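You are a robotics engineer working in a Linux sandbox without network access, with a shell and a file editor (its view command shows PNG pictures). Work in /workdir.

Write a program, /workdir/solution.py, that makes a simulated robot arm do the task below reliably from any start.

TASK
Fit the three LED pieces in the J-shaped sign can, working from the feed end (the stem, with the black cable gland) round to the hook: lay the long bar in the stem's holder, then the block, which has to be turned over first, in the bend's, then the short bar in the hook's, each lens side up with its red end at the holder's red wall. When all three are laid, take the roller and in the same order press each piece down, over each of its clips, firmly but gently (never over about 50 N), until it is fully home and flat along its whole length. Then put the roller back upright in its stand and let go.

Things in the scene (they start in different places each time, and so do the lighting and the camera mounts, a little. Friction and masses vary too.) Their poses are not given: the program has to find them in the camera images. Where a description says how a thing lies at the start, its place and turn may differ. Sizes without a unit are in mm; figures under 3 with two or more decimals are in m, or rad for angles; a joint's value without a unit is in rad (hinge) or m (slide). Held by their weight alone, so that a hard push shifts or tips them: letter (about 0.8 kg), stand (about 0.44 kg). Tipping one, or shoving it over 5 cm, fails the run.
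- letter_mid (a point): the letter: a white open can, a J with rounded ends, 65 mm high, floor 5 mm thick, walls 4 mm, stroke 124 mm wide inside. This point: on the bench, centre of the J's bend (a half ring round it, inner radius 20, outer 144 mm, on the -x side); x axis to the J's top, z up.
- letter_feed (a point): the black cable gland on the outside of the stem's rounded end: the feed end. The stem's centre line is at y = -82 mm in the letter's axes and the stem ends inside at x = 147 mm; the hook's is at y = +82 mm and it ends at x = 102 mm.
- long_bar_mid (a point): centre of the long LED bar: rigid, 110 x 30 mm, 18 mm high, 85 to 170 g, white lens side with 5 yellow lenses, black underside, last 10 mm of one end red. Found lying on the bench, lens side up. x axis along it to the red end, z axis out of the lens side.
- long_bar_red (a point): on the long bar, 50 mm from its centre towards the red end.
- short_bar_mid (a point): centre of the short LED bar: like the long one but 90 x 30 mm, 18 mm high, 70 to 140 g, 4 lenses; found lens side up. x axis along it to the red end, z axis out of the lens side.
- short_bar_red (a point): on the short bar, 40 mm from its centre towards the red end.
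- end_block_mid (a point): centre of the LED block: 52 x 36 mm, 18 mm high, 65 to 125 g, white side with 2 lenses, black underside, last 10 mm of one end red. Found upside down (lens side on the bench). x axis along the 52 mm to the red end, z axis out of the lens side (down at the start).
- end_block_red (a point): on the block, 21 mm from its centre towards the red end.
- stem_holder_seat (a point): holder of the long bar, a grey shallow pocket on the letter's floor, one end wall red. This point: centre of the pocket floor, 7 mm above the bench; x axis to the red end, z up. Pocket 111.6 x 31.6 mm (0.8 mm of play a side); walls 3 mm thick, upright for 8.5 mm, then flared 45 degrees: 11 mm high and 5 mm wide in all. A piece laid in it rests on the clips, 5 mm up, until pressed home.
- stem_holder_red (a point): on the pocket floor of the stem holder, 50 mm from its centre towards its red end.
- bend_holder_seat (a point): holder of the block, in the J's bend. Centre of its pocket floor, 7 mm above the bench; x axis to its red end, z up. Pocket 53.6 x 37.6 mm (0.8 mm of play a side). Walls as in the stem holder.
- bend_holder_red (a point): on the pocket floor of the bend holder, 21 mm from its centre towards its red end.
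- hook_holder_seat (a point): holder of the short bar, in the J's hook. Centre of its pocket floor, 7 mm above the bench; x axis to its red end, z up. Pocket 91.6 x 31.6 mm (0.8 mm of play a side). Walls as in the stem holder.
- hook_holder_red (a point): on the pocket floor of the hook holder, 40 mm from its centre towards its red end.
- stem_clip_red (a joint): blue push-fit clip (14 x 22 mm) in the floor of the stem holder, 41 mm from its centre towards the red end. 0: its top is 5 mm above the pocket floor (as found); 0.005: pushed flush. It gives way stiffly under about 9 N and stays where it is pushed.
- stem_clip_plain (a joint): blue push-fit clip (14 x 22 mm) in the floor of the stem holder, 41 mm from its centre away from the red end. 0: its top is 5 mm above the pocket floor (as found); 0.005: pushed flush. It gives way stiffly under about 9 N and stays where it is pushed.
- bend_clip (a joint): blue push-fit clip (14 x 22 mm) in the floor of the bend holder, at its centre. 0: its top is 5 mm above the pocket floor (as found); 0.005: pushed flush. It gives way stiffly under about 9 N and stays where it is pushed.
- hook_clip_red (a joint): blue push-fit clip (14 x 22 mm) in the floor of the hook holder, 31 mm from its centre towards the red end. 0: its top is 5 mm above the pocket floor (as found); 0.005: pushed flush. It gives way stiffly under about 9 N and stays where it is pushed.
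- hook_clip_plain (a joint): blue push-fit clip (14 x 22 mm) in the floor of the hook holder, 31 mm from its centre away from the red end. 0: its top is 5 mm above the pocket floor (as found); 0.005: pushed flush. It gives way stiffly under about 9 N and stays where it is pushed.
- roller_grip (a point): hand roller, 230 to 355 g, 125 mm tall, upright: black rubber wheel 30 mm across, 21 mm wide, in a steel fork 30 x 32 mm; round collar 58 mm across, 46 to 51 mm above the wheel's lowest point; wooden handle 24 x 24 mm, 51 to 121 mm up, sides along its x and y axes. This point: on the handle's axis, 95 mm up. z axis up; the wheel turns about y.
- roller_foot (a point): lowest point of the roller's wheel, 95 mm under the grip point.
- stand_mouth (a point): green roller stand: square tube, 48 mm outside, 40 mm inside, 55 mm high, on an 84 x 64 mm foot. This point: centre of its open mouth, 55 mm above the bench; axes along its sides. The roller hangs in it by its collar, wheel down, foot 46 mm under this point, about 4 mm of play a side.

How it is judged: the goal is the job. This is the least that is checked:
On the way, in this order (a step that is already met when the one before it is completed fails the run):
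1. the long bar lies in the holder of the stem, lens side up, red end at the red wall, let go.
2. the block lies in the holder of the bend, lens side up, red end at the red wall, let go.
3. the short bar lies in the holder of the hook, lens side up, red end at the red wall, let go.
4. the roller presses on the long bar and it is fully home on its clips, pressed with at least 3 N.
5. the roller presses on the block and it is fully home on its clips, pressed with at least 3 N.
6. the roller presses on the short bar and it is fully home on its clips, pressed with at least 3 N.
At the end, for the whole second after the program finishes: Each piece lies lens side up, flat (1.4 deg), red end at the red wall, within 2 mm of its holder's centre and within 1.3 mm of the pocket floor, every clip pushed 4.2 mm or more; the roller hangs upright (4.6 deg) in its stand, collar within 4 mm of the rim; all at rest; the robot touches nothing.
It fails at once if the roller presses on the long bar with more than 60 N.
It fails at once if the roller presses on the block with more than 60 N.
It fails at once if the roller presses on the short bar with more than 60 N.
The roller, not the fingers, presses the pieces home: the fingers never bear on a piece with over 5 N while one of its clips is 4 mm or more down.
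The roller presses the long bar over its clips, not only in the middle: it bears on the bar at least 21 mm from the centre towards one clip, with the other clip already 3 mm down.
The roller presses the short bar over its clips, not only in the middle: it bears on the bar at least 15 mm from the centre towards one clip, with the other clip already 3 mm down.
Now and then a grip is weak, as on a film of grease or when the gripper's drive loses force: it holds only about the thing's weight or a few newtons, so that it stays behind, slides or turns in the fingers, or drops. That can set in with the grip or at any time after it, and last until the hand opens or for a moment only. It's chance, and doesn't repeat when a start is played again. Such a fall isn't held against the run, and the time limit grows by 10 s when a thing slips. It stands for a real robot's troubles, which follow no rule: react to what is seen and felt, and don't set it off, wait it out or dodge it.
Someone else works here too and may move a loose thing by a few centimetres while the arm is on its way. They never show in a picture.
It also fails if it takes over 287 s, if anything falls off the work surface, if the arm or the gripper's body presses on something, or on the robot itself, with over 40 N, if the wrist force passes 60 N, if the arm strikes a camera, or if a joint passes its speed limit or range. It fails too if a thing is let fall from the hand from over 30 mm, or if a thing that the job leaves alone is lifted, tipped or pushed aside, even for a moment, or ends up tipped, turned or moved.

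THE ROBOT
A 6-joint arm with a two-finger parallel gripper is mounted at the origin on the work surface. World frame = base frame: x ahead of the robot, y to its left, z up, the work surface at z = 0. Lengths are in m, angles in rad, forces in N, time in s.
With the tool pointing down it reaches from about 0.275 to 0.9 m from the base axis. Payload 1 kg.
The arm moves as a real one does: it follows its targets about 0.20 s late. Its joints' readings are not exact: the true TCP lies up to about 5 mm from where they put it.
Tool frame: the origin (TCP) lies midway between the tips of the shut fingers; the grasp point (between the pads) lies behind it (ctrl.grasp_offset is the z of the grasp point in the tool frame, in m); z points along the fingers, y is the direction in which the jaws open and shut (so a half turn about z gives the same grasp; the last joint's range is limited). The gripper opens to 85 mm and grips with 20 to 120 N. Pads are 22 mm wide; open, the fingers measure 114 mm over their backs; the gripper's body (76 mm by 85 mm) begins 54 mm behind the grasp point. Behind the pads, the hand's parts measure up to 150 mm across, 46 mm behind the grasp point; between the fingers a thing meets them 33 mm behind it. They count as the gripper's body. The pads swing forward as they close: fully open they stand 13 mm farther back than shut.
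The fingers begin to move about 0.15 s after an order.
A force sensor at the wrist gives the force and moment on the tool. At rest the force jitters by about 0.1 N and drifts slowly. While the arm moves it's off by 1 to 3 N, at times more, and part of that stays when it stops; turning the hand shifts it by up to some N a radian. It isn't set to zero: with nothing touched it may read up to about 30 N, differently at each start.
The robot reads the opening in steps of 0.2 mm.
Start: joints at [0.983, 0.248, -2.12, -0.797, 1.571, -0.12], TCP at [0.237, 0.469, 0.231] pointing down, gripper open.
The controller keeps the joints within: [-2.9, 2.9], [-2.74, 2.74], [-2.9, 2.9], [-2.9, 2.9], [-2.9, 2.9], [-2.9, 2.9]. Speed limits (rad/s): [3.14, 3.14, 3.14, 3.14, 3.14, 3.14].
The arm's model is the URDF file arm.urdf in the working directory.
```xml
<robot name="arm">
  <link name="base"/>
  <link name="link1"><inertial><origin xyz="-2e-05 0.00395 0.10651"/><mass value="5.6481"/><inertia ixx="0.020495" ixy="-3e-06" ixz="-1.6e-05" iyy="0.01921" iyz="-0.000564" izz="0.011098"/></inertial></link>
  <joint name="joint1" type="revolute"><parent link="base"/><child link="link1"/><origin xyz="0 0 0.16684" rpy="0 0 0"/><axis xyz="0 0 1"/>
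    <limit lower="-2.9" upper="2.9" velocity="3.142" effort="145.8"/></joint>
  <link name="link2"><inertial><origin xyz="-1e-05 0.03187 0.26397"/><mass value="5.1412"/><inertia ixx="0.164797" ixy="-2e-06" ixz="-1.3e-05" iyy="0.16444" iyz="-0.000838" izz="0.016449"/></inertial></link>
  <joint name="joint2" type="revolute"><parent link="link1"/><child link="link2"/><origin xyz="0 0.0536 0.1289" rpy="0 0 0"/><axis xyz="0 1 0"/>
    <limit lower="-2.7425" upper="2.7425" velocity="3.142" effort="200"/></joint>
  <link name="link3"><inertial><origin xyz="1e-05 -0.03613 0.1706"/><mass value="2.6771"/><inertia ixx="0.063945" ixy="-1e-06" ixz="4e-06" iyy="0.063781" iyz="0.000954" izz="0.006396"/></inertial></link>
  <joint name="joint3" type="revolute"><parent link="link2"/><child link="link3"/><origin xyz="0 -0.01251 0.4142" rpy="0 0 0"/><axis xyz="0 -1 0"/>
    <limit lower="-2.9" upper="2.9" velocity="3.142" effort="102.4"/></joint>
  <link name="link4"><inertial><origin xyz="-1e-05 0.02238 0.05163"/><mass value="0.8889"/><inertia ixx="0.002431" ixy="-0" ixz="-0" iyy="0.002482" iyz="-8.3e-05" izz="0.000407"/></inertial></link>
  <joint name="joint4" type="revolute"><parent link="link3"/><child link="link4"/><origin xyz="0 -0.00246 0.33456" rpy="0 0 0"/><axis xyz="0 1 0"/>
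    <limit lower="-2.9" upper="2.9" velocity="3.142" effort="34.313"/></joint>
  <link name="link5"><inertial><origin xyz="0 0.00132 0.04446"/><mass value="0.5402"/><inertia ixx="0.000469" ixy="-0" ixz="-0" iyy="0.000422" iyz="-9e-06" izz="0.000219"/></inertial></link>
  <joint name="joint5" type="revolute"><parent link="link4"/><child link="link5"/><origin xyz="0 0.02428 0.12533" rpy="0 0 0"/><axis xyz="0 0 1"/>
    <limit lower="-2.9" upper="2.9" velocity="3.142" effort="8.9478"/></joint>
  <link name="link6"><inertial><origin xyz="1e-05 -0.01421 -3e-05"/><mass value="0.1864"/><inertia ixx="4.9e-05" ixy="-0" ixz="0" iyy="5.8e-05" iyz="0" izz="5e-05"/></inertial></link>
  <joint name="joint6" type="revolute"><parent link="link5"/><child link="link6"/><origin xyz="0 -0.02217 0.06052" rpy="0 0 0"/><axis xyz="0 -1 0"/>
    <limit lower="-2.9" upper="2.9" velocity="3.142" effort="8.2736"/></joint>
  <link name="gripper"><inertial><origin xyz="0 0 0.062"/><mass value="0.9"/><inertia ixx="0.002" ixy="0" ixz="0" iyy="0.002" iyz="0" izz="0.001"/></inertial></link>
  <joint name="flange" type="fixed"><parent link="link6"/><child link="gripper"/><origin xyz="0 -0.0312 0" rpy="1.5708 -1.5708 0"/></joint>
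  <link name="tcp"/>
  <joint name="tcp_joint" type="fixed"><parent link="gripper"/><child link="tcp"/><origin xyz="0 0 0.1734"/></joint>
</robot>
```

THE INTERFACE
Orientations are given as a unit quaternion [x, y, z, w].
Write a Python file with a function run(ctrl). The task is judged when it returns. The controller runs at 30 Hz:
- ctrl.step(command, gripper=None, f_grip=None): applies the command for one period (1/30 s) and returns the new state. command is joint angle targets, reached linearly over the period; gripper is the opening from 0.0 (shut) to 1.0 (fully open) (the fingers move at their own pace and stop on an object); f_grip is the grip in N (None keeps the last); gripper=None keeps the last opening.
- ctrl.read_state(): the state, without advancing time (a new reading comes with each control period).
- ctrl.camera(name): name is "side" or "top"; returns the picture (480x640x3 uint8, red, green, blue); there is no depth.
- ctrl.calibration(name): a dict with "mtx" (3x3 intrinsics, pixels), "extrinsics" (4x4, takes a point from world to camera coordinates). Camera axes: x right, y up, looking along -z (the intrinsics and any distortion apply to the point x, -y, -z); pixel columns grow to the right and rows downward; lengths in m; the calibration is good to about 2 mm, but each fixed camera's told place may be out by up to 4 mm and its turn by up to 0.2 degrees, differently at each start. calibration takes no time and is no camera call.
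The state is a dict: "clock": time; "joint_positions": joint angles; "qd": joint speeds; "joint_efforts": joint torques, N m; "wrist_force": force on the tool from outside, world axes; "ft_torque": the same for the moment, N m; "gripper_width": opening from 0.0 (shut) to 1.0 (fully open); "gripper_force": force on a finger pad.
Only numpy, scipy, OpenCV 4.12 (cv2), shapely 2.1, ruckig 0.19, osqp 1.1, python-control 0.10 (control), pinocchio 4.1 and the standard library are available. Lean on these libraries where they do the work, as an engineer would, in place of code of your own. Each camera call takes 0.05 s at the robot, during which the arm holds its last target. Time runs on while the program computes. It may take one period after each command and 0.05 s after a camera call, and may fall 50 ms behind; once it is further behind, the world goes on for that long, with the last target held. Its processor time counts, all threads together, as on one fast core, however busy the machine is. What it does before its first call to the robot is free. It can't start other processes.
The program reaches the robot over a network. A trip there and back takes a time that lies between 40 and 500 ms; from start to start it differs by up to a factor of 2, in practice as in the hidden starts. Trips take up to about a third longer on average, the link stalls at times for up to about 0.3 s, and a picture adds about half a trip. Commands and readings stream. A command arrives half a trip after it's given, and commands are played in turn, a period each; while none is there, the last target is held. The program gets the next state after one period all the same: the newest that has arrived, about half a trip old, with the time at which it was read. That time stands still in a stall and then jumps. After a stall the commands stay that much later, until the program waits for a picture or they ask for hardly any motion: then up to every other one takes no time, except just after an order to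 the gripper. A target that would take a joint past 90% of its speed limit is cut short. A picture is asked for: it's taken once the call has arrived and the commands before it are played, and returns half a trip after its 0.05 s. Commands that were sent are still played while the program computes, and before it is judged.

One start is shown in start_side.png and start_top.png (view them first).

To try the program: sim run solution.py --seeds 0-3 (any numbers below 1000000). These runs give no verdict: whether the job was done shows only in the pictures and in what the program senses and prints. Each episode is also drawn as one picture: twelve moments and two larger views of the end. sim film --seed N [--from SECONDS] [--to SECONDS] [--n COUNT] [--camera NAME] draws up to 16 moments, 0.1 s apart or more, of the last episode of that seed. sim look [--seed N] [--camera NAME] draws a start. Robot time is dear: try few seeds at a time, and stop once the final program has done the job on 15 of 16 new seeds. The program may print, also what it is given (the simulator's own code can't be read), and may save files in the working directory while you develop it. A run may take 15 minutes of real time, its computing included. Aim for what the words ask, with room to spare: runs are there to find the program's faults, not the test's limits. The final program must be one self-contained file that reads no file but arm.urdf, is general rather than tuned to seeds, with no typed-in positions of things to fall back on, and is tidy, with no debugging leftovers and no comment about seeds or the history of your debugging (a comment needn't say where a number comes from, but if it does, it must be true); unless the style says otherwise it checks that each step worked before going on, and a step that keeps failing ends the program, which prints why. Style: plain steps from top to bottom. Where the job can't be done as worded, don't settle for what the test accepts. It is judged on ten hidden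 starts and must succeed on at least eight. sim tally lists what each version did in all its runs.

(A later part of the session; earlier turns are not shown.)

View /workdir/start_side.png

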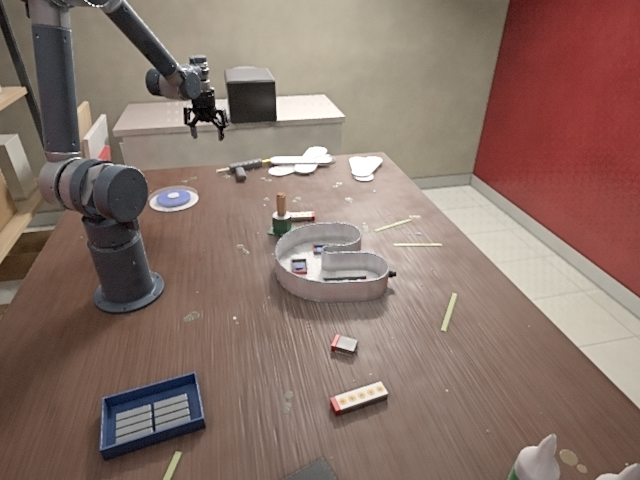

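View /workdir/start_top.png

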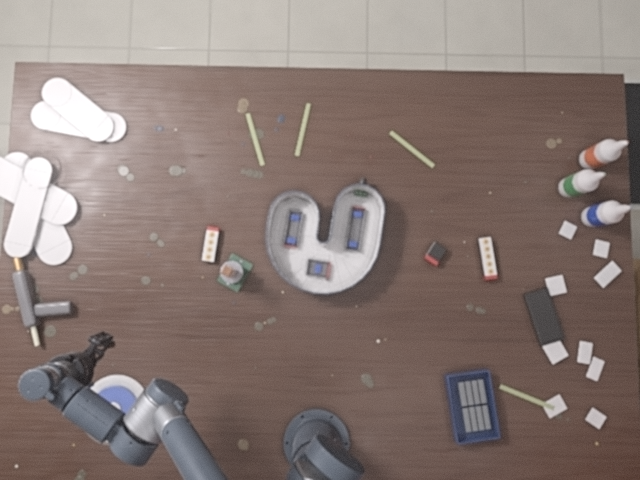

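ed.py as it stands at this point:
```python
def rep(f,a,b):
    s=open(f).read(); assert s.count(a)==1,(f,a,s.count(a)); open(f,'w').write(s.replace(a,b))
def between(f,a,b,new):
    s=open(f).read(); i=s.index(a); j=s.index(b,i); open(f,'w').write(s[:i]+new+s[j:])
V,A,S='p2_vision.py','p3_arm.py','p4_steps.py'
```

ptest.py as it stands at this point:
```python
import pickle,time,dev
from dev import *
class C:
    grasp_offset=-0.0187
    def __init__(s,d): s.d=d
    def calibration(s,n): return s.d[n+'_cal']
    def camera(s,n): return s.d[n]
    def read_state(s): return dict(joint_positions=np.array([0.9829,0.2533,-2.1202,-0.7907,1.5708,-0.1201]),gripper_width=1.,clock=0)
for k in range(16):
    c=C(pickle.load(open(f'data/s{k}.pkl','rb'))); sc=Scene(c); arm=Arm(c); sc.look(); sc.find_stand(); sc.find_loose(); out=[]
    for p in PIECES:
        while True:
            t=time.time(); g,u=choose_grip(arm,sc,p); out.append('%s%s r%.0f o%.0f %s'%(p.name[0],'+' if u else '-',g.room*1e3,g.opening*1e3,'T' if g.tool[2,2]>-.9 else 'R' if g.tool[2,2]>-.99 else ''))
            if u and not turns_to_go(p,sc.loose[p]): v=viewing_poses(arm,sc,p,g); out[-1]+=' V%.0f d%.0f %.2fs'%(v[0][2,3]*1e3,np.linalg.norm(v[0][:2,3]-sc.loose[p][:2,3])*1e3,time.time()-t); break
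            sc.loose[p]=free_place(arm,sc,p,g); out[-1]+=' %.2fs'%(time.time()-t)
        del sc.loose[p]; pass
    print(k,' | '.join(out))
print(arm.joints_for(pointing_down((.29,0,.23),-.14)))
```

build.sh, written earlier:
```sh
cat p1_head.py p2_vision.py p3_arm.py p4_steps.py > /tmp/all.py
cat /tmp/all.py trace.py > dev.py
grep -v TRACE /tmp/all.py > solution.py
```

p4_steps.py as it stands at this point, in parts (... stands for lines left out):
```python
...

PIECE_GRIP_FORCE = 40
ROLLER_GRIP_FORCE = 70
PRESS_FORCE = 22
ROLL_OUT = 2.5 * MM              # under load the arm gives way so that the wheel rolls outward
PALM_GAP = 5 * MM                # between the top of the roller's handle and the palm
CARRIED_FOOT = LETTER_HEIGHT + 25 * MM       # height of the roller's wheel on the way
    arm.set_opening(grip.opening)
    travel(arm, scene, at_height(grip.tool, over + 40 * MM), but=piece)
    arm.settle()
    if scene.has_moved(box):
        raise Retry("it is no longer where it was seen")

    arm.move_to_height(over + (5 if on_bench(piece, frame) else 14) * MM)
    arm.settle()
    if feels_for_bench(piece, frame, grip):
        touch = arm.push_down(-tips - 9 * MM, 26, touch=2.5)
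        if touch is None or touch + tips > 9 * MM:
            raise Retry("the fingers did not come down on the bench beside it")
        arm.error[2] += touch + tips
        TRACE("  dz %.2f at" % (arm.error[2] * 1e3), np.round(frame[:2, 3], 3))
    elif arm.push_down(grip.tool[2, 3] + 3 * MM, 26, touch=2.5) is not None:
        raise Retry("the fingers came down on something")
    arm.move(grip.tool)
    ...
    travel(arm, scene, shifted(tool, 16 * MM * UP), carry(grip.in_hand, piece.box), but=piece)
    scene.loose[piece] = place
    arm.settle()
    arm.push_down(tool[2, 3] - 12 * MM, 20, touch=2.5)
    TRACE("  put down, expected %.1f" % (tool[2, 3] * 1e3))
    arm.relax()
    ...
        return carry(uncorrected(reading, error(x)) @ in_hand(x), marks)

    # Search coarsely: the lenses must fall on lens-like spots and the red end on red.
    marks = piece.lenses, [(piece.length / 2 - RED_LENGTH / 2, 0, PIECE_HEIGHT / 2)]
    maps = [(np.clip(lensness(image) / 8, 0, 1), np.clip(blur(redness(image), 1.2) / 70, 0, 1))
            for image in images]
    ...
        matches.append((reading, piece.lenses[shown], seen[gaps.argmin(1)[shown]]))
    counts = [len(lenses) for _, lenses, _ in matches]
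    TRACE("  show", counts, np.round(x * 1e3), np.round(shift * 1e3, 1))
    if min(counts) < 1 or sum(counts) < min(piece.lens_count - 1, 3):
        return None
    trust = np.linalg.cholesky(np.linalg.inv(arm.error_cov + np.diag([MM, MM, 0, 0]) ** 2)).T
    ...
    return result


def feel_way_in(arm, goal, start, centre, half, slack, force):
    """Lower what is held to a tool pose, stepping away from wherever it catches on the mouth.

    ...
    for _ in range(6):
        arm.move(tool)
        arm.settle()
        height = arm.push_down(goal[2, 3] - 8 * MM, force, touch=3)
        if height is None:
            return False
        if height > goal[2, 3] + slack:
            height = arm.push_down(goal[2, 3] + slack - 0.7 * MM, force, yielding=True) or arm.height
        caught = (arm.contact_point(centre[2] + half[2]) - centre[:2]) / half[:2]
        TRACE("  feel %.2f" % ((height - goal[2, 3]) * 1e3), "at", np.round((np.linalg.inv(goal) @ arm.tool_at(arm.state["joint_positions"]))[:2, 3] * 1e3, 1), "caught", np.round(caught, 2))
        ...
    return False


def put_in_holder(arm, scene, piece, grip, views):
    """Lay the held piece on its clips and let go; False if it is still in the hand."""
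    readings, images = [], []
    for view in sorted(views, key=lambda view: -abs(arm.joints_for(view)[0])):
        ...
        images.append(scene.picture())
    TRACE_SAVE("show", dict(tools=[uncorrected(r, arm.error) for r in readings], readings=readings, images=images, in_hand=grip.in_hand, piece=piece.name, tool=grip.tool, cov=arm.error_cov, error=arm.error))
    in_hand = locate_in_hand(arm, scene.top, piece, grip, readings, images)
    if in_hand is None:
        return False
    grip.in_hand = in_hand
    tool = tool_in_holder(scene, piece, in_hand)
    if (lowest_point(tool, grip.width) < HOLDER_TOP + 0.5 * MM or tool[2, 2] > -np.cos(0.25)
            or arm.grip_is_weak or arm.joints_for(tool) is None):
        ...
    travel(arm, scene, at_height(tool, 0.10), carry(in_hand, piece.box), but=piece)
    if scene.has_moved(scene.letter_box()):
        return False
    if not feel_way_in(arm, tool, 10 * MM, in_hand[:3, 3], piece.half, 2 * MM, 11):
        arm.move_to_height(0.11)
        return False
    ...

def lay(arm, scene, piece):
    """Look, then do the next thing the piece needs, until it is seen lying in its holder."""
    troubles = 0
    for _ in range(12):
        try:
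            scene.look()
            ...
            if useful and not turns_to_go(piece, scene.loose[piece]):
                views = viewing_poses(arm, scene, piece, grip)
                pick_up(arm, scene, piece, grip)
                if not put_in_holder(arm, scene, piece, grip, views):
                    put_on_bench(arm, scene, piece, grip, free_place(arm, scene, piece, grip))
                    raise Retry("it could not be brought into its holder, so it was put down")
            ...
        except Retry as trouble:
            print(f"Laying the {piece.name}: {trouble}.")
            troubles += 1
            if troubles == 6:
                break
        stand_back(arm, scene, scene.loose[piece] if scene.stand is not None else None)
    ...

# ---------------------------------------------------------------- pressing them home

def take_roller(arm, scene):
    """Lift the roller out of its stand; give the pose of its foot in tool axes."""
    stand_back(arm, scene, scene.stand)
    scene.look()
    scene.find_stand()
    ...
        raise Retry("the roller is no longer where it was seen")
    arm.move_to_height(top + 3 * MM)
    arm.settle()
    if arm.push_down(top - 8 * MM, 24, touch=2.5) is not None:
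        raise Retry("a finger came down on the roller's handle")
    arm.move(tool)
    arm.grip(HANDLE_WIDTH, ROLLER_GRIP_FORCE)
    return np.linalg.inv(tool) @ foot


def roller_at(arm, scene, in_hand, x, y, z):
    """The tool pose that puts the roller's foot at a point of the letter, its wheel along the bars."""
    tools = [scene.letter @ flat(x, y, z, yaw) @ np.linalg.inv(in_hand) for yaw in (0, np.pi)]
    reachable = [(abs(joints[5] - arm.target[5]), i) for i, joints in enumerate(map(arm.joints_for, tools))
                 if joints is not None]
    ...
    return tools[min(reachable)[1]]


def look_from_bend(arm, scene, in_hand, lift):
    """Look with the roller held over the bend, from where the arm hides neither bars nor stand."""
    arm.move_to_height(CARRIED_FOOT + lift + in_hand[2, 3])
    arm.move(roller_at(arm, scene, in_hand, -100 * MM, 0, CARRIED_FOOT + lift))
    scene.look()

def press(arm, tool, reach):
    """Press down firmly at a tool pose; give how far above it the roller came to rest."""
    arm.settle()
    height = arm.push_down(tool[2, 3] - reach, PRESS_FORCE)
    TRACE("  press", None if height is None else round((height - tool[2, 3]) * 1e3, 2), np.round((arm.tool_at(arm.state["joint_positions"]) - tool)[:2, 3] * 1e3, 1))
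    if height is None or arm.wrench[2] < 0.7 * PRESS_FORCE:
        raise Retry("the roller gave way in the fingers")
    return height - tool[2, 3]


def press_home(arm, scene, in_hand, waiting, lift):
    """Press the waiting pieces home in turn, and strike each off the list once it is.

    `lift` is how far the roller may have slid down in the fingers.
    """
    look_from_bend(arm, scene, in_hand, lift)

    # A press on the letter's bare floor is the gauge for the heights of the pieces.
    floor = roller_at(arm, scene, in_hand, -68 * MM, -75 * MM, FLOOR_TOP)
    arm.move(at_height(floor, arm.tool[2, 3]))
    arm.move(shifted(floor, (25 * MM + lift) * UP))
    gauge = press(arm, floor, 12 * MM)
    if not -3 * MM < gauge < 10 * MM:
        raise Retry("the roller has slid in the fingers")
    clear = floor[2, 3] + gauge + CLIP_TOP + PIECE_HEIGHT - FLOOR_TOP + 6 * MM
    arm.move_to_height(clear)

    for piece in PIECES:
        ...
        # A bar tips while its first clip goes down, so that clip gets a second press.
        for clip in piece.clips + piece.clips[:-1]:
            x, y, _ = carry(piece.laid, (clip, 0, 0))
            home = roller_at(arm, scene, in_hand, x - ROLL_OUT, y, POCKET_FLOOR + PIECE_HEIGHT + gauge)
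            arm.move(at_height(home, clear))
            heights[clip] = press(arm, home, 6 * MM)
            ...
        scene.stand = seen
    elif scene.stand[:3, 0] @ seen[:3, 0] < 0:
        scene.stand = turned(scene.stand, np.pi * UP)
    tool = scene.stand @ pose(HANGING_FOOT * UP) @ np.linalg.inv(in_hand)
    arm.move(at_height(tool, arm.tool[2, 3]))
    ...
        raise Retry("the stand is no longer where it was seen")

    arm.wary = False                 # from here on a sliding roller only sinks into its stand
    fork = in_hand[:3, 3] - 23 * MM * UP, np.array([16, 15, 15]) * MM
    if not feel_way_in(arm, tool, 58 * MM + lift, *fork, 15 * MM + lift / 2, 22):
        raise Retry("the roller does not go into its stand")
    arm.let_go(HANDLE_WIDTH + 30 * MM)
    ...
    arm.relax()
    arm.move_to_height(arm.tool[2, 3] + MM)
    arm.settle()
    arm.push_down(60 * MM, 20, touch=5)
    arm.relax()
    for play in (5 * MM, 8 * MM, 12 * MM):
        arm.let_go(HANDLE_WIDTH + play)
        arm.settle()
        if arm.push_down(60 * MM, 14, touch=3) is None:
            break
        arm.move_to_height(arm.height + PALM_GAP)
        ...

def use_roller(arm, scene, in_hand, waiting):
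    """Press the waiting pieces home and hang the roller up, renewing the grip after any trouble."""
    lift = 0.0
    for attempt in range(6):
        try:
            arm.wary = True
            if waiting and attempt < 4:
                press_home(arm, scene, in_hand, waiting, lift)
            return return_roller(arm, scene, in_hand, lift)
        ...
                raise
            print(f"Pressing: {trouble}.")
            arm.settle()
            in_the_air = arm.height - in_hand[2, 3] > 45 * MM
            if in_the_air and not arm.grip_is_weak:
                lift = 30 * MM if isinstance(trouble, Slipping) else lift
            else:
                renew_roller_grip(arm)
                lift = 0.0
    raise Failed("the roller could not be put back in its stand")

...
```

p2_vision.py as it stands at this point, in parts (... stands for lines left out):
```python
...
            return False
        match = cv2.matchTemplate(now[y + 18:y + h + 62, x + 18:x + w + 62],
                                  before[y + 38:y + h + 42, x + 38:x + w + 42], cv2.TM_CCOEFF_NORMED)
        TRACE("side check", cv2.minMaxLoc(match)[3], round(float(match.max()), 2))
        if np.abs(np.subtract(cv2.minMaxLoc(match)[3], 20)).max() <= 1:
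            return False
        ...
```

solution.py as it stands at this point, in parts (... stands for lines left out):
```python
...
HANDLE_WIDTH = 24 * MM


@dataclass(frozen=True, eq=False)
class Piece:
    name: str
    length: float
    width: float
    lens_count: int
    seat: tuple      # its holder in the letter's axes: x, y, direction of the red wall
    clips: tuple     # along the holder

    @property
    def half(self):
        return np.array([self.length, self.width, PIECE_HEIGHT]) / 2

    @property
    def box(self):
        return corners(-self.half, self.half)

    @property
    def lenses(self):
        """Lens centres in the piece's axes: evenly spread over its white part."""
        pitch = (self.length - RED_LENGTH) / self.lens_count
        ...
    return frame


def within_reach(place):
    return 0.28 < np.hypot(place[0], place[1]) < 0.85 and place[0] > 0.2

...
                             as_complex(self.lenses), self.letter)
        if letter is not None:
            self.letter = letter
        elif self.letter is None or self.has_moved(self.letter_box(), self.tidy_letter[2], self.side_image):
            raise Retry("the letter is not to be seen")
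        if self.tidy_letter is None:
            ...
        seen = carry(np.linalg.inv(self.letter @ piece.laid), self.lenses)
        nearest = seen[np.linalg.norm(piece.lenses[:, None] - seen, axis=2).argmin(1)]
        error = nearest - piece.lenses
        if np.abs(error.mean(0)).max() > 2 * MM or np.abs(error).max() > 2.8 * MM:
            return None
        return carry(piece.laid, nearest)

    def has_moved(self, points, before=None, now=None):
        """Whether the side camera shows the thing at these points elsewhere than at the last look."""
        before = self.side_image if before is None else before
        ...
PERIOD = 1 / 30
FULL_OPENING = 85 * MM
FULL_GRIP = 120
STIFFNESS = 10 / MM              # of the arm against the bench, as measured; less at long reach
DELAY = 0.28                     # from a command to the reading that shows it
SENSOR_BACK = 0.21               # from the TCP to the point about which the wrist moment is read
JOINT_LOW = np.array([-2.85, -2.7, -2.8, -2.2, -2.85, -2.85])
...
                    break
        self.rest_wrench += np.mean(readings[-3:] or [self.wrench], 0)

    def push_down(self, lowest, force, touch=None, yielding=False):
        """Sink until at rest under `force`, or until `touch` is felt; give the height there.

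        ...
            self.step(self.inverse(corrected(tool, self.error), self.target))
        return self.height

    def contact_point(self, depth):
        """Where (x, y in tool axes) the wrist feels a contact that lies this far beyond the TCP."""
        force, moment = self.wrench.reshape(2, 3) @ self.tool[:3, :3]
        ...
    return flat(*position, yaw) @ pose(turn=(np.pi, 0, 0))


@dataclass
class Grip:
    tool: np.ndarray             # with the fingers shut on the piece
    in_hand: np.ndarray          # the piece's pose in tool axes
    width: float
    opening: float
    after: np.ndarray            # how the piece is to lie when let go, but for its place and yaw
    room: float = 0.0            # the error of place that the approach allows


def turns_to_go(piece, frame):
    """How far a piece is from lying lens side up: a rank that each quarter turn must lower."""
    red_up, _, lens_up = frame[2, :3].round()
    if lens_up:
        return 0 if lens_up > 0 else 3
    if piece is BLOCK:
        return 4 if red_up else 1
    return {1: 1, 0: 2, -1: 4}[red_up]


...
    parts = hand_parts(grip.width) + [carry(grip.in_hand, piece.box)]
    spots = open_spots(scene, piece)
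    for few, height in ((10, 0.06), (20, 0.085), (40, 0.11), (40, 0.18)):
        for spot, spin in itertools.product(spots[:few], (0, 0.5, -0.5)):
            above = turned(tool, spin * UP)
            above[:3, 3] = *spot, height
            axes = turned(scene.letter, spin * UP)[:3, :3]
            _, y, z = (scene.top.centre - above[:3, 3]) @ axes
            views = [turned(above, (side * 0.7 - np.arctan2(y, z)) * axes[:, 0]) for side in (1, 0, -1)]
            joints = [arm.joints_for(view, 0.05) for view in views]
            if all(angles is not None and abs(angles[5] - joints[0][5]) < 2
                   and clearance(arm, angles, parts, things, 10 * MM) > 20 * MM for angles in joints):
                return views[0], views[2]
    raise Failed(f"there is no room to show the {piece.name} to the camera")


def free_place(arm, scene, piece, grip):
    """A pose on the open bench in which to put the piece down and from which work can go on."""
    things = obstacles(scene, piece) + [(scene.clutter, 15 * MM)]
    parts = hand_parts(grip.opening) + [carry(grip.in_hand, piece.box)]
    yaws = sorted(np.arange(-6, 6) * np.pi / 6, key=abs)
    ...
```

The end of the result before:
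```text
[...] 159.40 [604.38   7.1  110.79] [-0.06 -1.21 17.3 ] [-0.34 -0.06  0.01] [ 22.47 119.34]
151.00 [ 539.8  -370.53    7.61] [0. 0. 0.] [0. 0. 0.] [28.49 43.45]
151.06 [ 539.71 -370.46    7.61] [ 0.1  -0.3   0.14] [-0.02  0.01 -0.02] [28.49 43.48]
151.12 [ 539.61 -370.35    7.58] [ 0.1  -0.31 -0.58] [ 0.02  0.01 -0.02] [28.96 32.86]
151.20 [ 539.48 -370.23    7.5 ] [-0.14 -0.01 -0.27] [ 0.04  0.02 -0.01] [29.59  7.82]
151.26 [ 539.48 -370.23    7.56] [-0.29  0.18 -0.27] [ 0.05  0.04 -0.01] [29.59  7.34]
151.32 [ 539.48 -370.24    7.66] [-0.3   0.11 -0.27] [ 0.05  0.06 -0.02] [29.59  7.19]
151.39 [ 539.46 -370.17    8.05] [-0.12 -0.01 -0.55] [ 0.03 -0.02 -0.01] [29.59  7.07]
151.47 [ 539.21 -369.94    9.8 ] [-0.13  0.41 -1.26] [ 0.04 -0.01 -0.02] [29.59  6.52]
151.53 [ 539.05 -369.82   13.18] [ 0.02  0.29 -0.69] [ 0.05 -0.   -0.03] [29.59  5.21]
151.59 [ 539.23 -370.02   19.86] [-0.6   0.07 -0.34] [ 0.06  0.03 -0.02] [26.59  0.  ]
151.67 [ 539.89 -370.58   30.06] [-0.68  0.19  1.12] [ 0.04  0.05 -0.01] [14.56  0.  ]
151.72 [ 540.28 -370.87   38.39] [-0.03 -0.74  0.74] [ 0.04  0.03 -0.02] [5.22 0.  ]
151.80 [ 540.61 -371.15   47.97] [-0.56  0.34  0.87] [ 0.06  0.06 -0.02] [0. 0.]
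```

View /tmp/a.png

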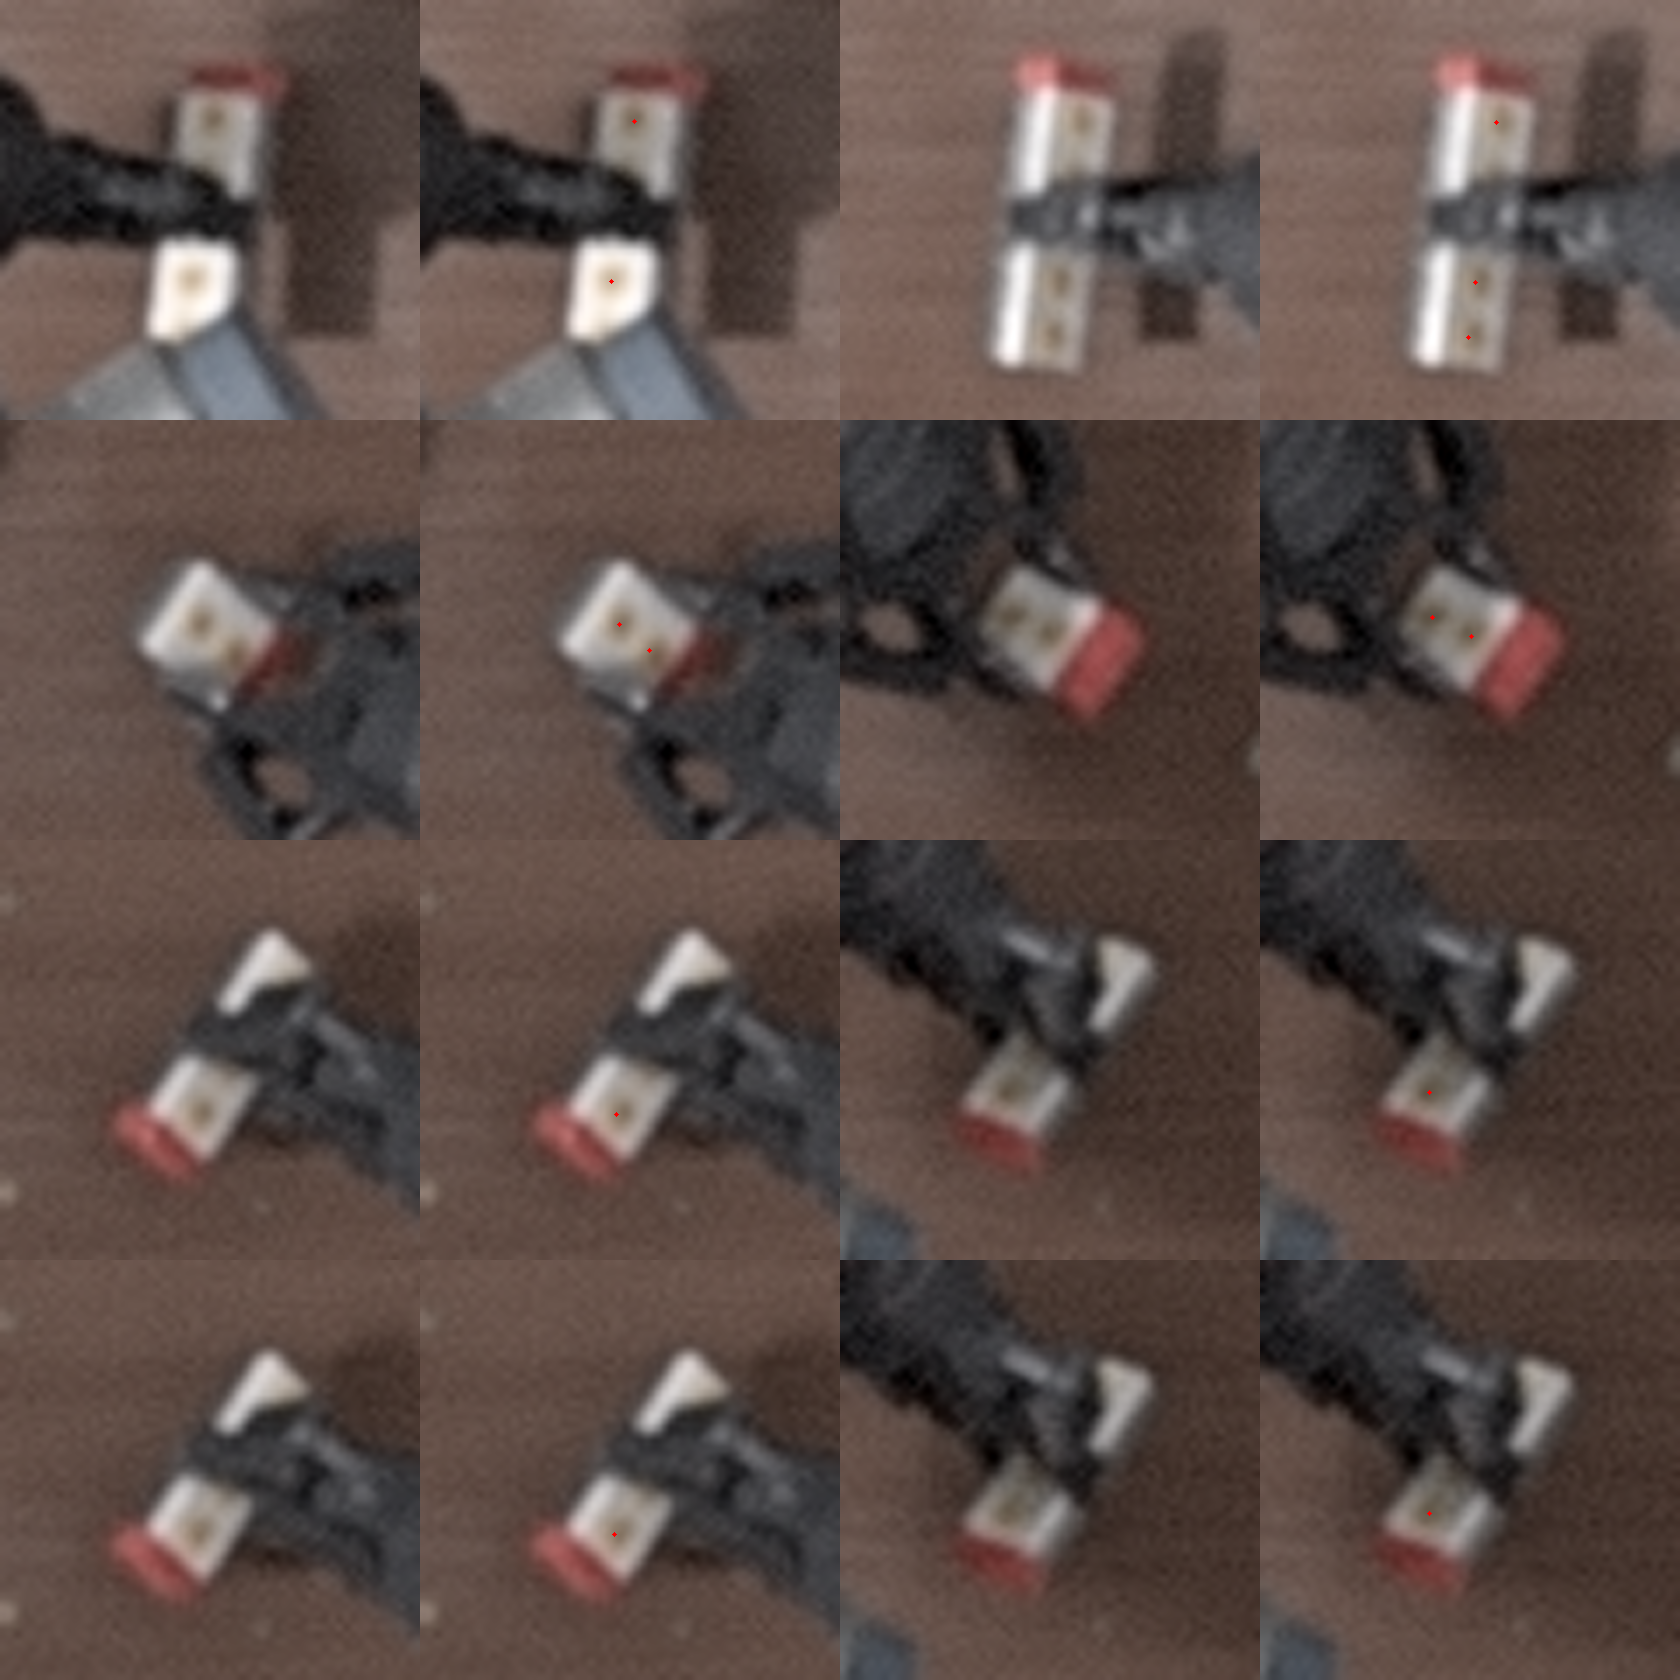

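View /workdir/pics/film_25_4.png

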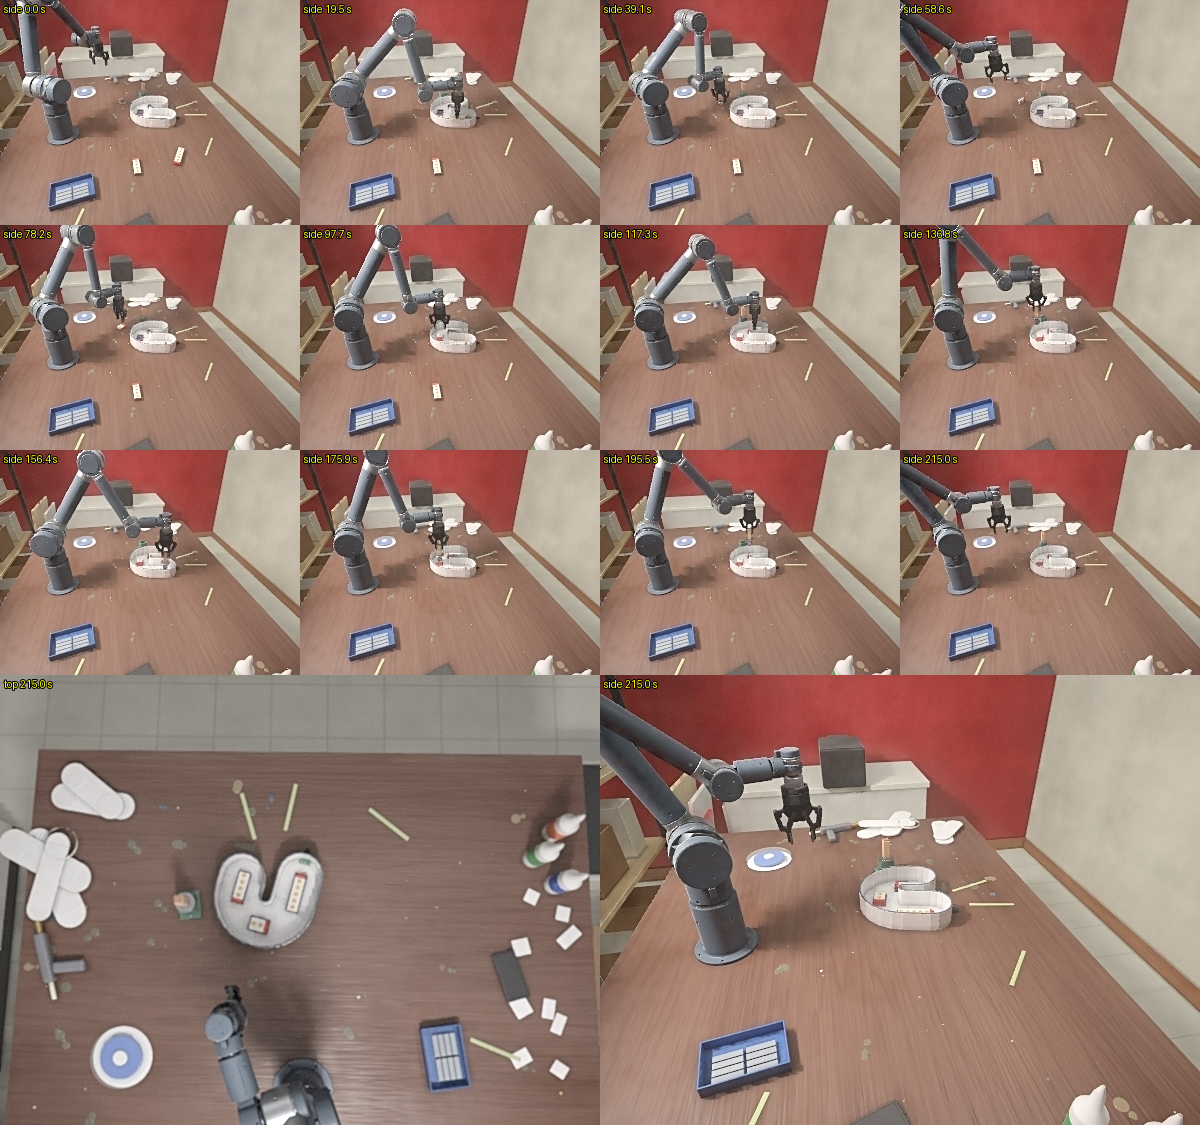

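```bash
cd /workdir; python - <<'E'
from ed import *
between(A,"    def push_down","    def contact_point",'''    def push_down(self, lowest, speed, force, dwell=0.0, yielding=False):
        """Sink until `force` has been felt for `dwell` seconds; give the height, or None at `lowest`.

        The target moves on only with fresh readings and never leads them by much, so the delay
        and the stalls of the link add little force. A yielding arm also drifts with any
        sideways force, so that slopes can guide what it holds.
        """
        tool, clock, pushed = self.tool, None, 0.0
        for _ in range(int(((tool[2, 3] - lowest) / speed * 2 + 5) / PERIOD)):
            felt, height = self.wrench[:3], self.height
            if height < lowest:
                return None
            if self.state["clock"] != clock:
                clock = self.state["clock"]
                if felt[2] < force:
                    lead = speed * DELAY + max(felt[2], 0) / LEAST_STIFFNESS
                    tool[2, 3], pushed = min(tool[2, 3], max(tool[2, 3] - speed * PERIOD, height - lead)), 0.0
                elif pushed >= dwell:
                    break
                else:
                    pushed += PERIOD
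                if yielding and felt[2] > 1.5:
                    tool[:2, 3] += np.clip(felt[:2], -5, 5) * 0.5 * MM * PERIOD
            self.step(self.inverse(corrected(tool, self.error), self.target))
        TRACE("  contact z %.2f" % (self.height * 1e3), np.round(self.wrench, 2).tolist())
        return self.height

''')
rep(A,'''STIFFNESS = 10 / MM              # of the arm against the bench, as measured; less at long reach
DELAY = 0.28 ''','''LEAST_STIFFNESS = 2.5 / MM       # of the arm when it pushes down; it can be four times that
DELAY = 0.30 ''')
rep(S,"arm.push_down(-tips - 9 * MM, 26, touch=2.5)","arm.push_down(-tips - 9 * MM, FEELING_SPEED, TOUCH_FORCE)")
rep(S,"3 * MM, 26, touch=2.5)","3 * MM, FEELING_SPEED, TOUCH_FORCE)")
rep(S,"12 * MM, 20, touch=2.5)","12 * MM, 7 * MM, TOUCH_FORCE)")
rep(S,"8 * MM, 24, touch=2.5)","8 * MM, FEELING_SPEED, TOUCH_FORCE)")
rep(S,"centre, half, slack, force):","centre, half, slack, speed):")
rep(S,"8 * MM, force, touch=3)","8 * MM, speed, TOUCH_FORCE)")
rep(S,"slack - 0.7 * MM, force, yielding=True)","slack - 0.7 * MM, 3 * MM, 8, dwell=1, yielding=True)")
rep(S,"piece.half, 2 * MM, 11)","piece.half, 2 * MM, 4 * MM)")
rep(S,"arm.push_down(tool[2, 3] - reach, PRESS_FORCE)","arm.push_down(tool[2, 3] - reach, 7 * MM, PRESS_FORCE, dwell=0.4)")
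rep(S,"arm.push_down(60 * MM, 20, touch=5)","arm.push_down(60 * MM, FEELING_SPEED, 5)")
rep(S,"arm.push_down(60 * MM, 14, touch=3)","arm.push_down(60 * MM, 5 * MM, TOUCH_FORCE)")
rep(S,"PRESS_FORCE = 22\nROLL_OUT = 2.5 * MM ","FEELING_SPEED = 9 * MM\nTOUCH_FORCE = 2.5\nPRESS_FORCE = 18                 # the least that is held; the arm's delay adds some 5 N\nROLL_OUT = 4 * MM   ")
rep(S,"arm.wrench[2] < 0.7 * PRESS_FORCE","arm.wrench[2] < PRESS_FORCE")
rep(V,"> 2 * MM or np.abs(error).max() > 2.8 * MM","> 2.3 * MM or np.abs(error).max() > 3 * MM")

# views square to the line of sight
between(A,"            above = turned(tool, spin * UP)","    raise Failed(f\"there is no room to show",'''            above = turned(tool, spin * UP)
            above[:3, 3] = *spot, height
            sight = scene.top.centre - above[:3, 3]
            sight /= np.linalg.norm(sight)
            facing = pose(turn=np.cross(UP, sight))[:3, :3]
            axis = facing @ turned(scene.letter, spin * UP)[:3, 0]
            views = [turned(turned(above, np.cross(UP, sight)), slant * axis) for slant in (0.7, 0, -0.7)]
            joints = [arm.joints_for(view, 0.05) for view in views]
            if not all(angles is not None and abs(angles[5] - joints[0][5]) < 2
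                       and clearance(arm, angles, parts, things, 10 * MM) > 20 * MM for angles in joints):
                continue
            wrists = np.vstack([arm.wrist(angles)[:8].mean(0) for angles in joints[::2]])
            if np.linalg.norm(np.cross(wrists - above[:3, 3], sight), axis=1).min() > 0.13:
                return views[0], views[2]
''')
rep(A,"(0, 0.5, -0.5)","(0, 0.4, -0.4, 0.8, -0.8)")
rep(S,"if min(counts) < 1 or sum(counts) < min(piece.lens_count - 1, 3):","if min(counts) < 1 or sum(counts) < piece.lens_count - 2:")
rep(S,'''def put_in_holder(arm, scene, piece, grip, views):
    """Lay the held piece on its clips and let go; False if it is still in the hand."""''','''def put_in_holder(arm, scene, piece, grip, views, by_feel):
    """Lay the held piece on its clips and let go; False if it is still in the hand.

    With `by_feel` it goes on even if the camera does not recognise the piece in the hand.
    """''')
rep(S,'''    if in_hand is None:
        return False
    grip.in_hand = in_hand
''','''    if in_hand is None and not by_feel:
        return False
    grip.in_hand = in_hand = grip.in_hand if in_hand is None else in_hand
''')
rep(S,"if not put_in_holder(arm, scene, piece, grip, views):","if not put_in_holder(arm, scene, piece, grip, views, by_feel=put_back):\n                    put_back = True")
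rep(S,"    troubles = 0\n    for _ in range(12):","    troubles, put_back = 0, False\n    for _ in range(14):")
rep(S,"troubles == 6","troubles == 7")

# moved check with the freer camera
between(V,"    def has_moved","        TRACE(\"side check\"",'''    def has_moved(self, points, hand=None):
        """Whether the thing at these points has left the place where the last look showed it.

        The side camera is asked, unless the hand (given as points) is in its way.
        """
        name, camera, before = "side", self.side, self.side_image
        if hand is not None:
            thing, cover = (footprint(camera.project(part)) for part in (points, hand))
            if (thing & cover).area > 0.25 * thing.area:
                name, camera, before = "top", self.top, self.image
        if not has_shifted(camera.project(points), before, self.picture(name)):
            return False
        # A second alarm for the same place means that the arm hides the thing.
        repeated = self.alarm is not None and np.linalg.norm(points.mean(0) - self.alarm) < 3 * MM
        self.alarm = points.mean(0)
        return not repeated


@@''')
s=open(V).read(); s=s[:s.index("@@")]; open(V,'w').write(s)
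rep(V,"def within_reach(place):",'''def has_shifted(pixels, before, now):
    """Whether the part of a picture round these pixels is best matched elsewhere in a later one."""
    x, y, w, h = cv2.boundingRect(pixels.astype(np.float32))
    if not (0 <= x < before.shape[1] - w and 0 <= y < before.shape[0] - h):
        return False
    before, now = (cv2.copyMakeBorder(image, *[22] * 4, cv2.BORDER_REPLICATE) for image in (before, now))
    match = cv2.matchTemplate(now[y:y + h + 44, x:x + w + 44],
                              before[y + 20:y + h + 24, x + 20:x + w + 24], cv2.TM_CCOEFF_NORMED)
    TRACE("side check", cv2.minMaxLoc(match)[3], round(float(match.max()), 2))
    return np.abs(np.subtract(cv2.minMaxLoc(match)[3], 20)).max() > 1


def within_reach(place):''')
rep(V,"self.has_moved(self.letter_box(), self.tidy_letter[2], self.side_image):","has_shifted(self.side.project(self.letter_box()),\n                                                self.tidy_letter[2], self.side_image):")
rep(S,"    if scene.has_moved(box):","    if scene.has_moved(box, carry(arm.tool, np.vstack(hand_parts(grip.opening)))):")

# the roller's hold
between(S,"def take_roller","    stand_back(arm, scene, scene.stand)",'''@dataclass
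class Hold:
    """How the roller sits in the hand."""
    gripped: np.ndarray          # its foot's pose in tool axes after a fresh grip
    slid: float = 0.0            # how far it is known to have slid down since
    doubt: float = 0.0           # how much further it may have slid

    @property
    def foot(self):
        return shifted(self.gripped, self.slid * UP)

    @property
    def carrying_height(self):
        return CARRIED_FOOT + self.foot[2, 3] + self.doubt


def take_roller(arm, scene):
    """Grip the roller in its stand."""
''')
s=open(S).read(); i=s.index("def take_roller"); h,t=s[:i],s[i:]
for a,b in [("return np.linalg.inv(tool) @ foot","return Hold(np.linalg.inv(tool) @ foot)"),
 ("scene, in_hand, waiting, lift)","scene, hold, waiting)"),("scene, in_hand, lift)","scene, hold)"),("scene, in_hand,","scene, hold,"),("np.linalg.inv(in_hand)","np.linalg.inv(hold.foot)"),
 ("CARRIED_FOOT + lift + in_hand[2, 3]","hold.carrying_height"),("CARRIED_FOOT + lift","CARRIED_FOOT + hold.doubt"),("(25 * MM + lift)","(25 * MM + hold.doubt)"),
 ('''once it is.

    `lift` is how far the roller may have slid down in the fingers.
    """''','once it is."""'),
 ('''    if not -3 * MM < gauge < 10 * MM:
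        raise Retry("the roller has slid in the fingers")
    clear = floor[2, 3] + gauge + CLIP_TOP + PIECE_HEIGHT - FLOOR_TOP + 6 * MM
''','''    hold.slid, hold.doubt = hold.slid + gauge, 0.0
    if not -3 * MM < hold.slid < 15 * MM:
        raise Retry("the roller has slid in the fingers")
    clear = hold.foot[2, 3] + CLIP_TOP + PIECE_HEIGHT + 6 * MM
'''),("PIECE_HEIGHT + gauge","PIECE_HEIGHT"),("in_hand[:3, 3] - 23","hold.foot[:3, 3] - 23"),
 ("58 * MM + lift, *fork, 15 * MM + lift / 2, 22)","56 * MM + hold.doubt, *fork, 15 * MM + hold.doubt / 2, FEELING_SPEED)"),
 ("    lift = 0.0\n    for attempt","    for attempt"),("arm.height - in_hand[2, 3]","arm.height - hold.foot[2, 3]"),
 ("lift = 30 * MM if isinstance(trouble, Slipping) else lift","hold.doubt = 25 * MM if isinstance(trouble, Slipping) else hold.doubt"),
 ("                lift = 0.0\n","                hold.slid = hold.doubt = 0.0\n")]:
    assert a in t,a; t=t.replace(a,b)
open(S,'w').write(h+t)
E
sh build.sh; grep -n -e lift -e in_hand p4_steps.py | tail -5; OMP_NUM_THREADS=1 OPENBLAS_NUM_THREADS=1 python ptest.py | sed 's/b+ r10 o72 T[^|]*| //g'
```

```text
167:    if in_hand is None and not by_feel:
169:    grip.in_hand = in_hand = grip.in_hand if in_hand is None else in_hand
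170:    tool = tool_in_holder(scene, piece, in_hand)
175:    travel(arm, scene, at_height(tool, 0.10), carry(in_hand, piece.box), but=piece)
178:    if not feel_way_in(arm, tool, 10 * MM, in_hand[:3, 3], piece.half, 2 * MM, 4 * MM):
0 l+ r13 o56  V60 d172 0.06s | b+ r10 o56  V60 d48 0.11s | s+ r10 o50  V60 d14 0.04s
1 l+ r13 o56  V85 d45 0.13s | b+ r10 o56  V60 d30 0.08s | s+ r10 o50  V60 d12 0.04s
2 l+ r13 o56  V60 d19 0.05s | b+ r10 o56  V60 d0 0.06s | s+ r10 o50  V60 d16 0.04s
3 l+ r13 o56  V60 d18 0.04s | b- r10 o72  0.07s | b+ r10 o56  V60 d0 0.06s | s+ r10 o50  V60 d26 0.04s
4 l+ r13 o56  V60 d17 0.04s | b- r10 o72  0.08s | b+ r10 o56  V60 d0 0.06s | s+ r10 o50  V60 d14 0.04s
5 l+ r13 o56  V60 d9 0.04s | b+ r10 o56  V60 d0 0.06s | s+ r10 o50  V60 d42 0.05s
6 l+ r13 o56  V60 d25 0.04s | b+ r10 o56  V60 d0 0.06s | s+ r10 o50  V60 d26 0.04s
7 l+ r13 o56  V60 d35 0.07s | b+ r10 o56  V60 d0 0.06s | s+ r10 o50  V60 d12 0.04s
Traceback (most recent call last):
  File "/workdir/ptest.py", line 14, in <module>
    if u and not turns_to_go(p,sc.loose[p]): v=viewing_poses(arm,sc,p,g); out[-1]+=' V%.0f d%.0f %.2fs'%(v[0][2,3]*1e3,np.linalg.norm(v[0][:2,3]-sc.loose[p][:2,3])*1e3,time.time()-t); break
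                                               ~~~~~~~~~~~~~^^^^^^^^^^^^
  File "/workdir/dev.py", line 1023, in viewing_poses
    raise Failed(f"there is no room to show the {piece.name} to the camera")
dev.Failed: there is no room to show the long bar to the camera
```

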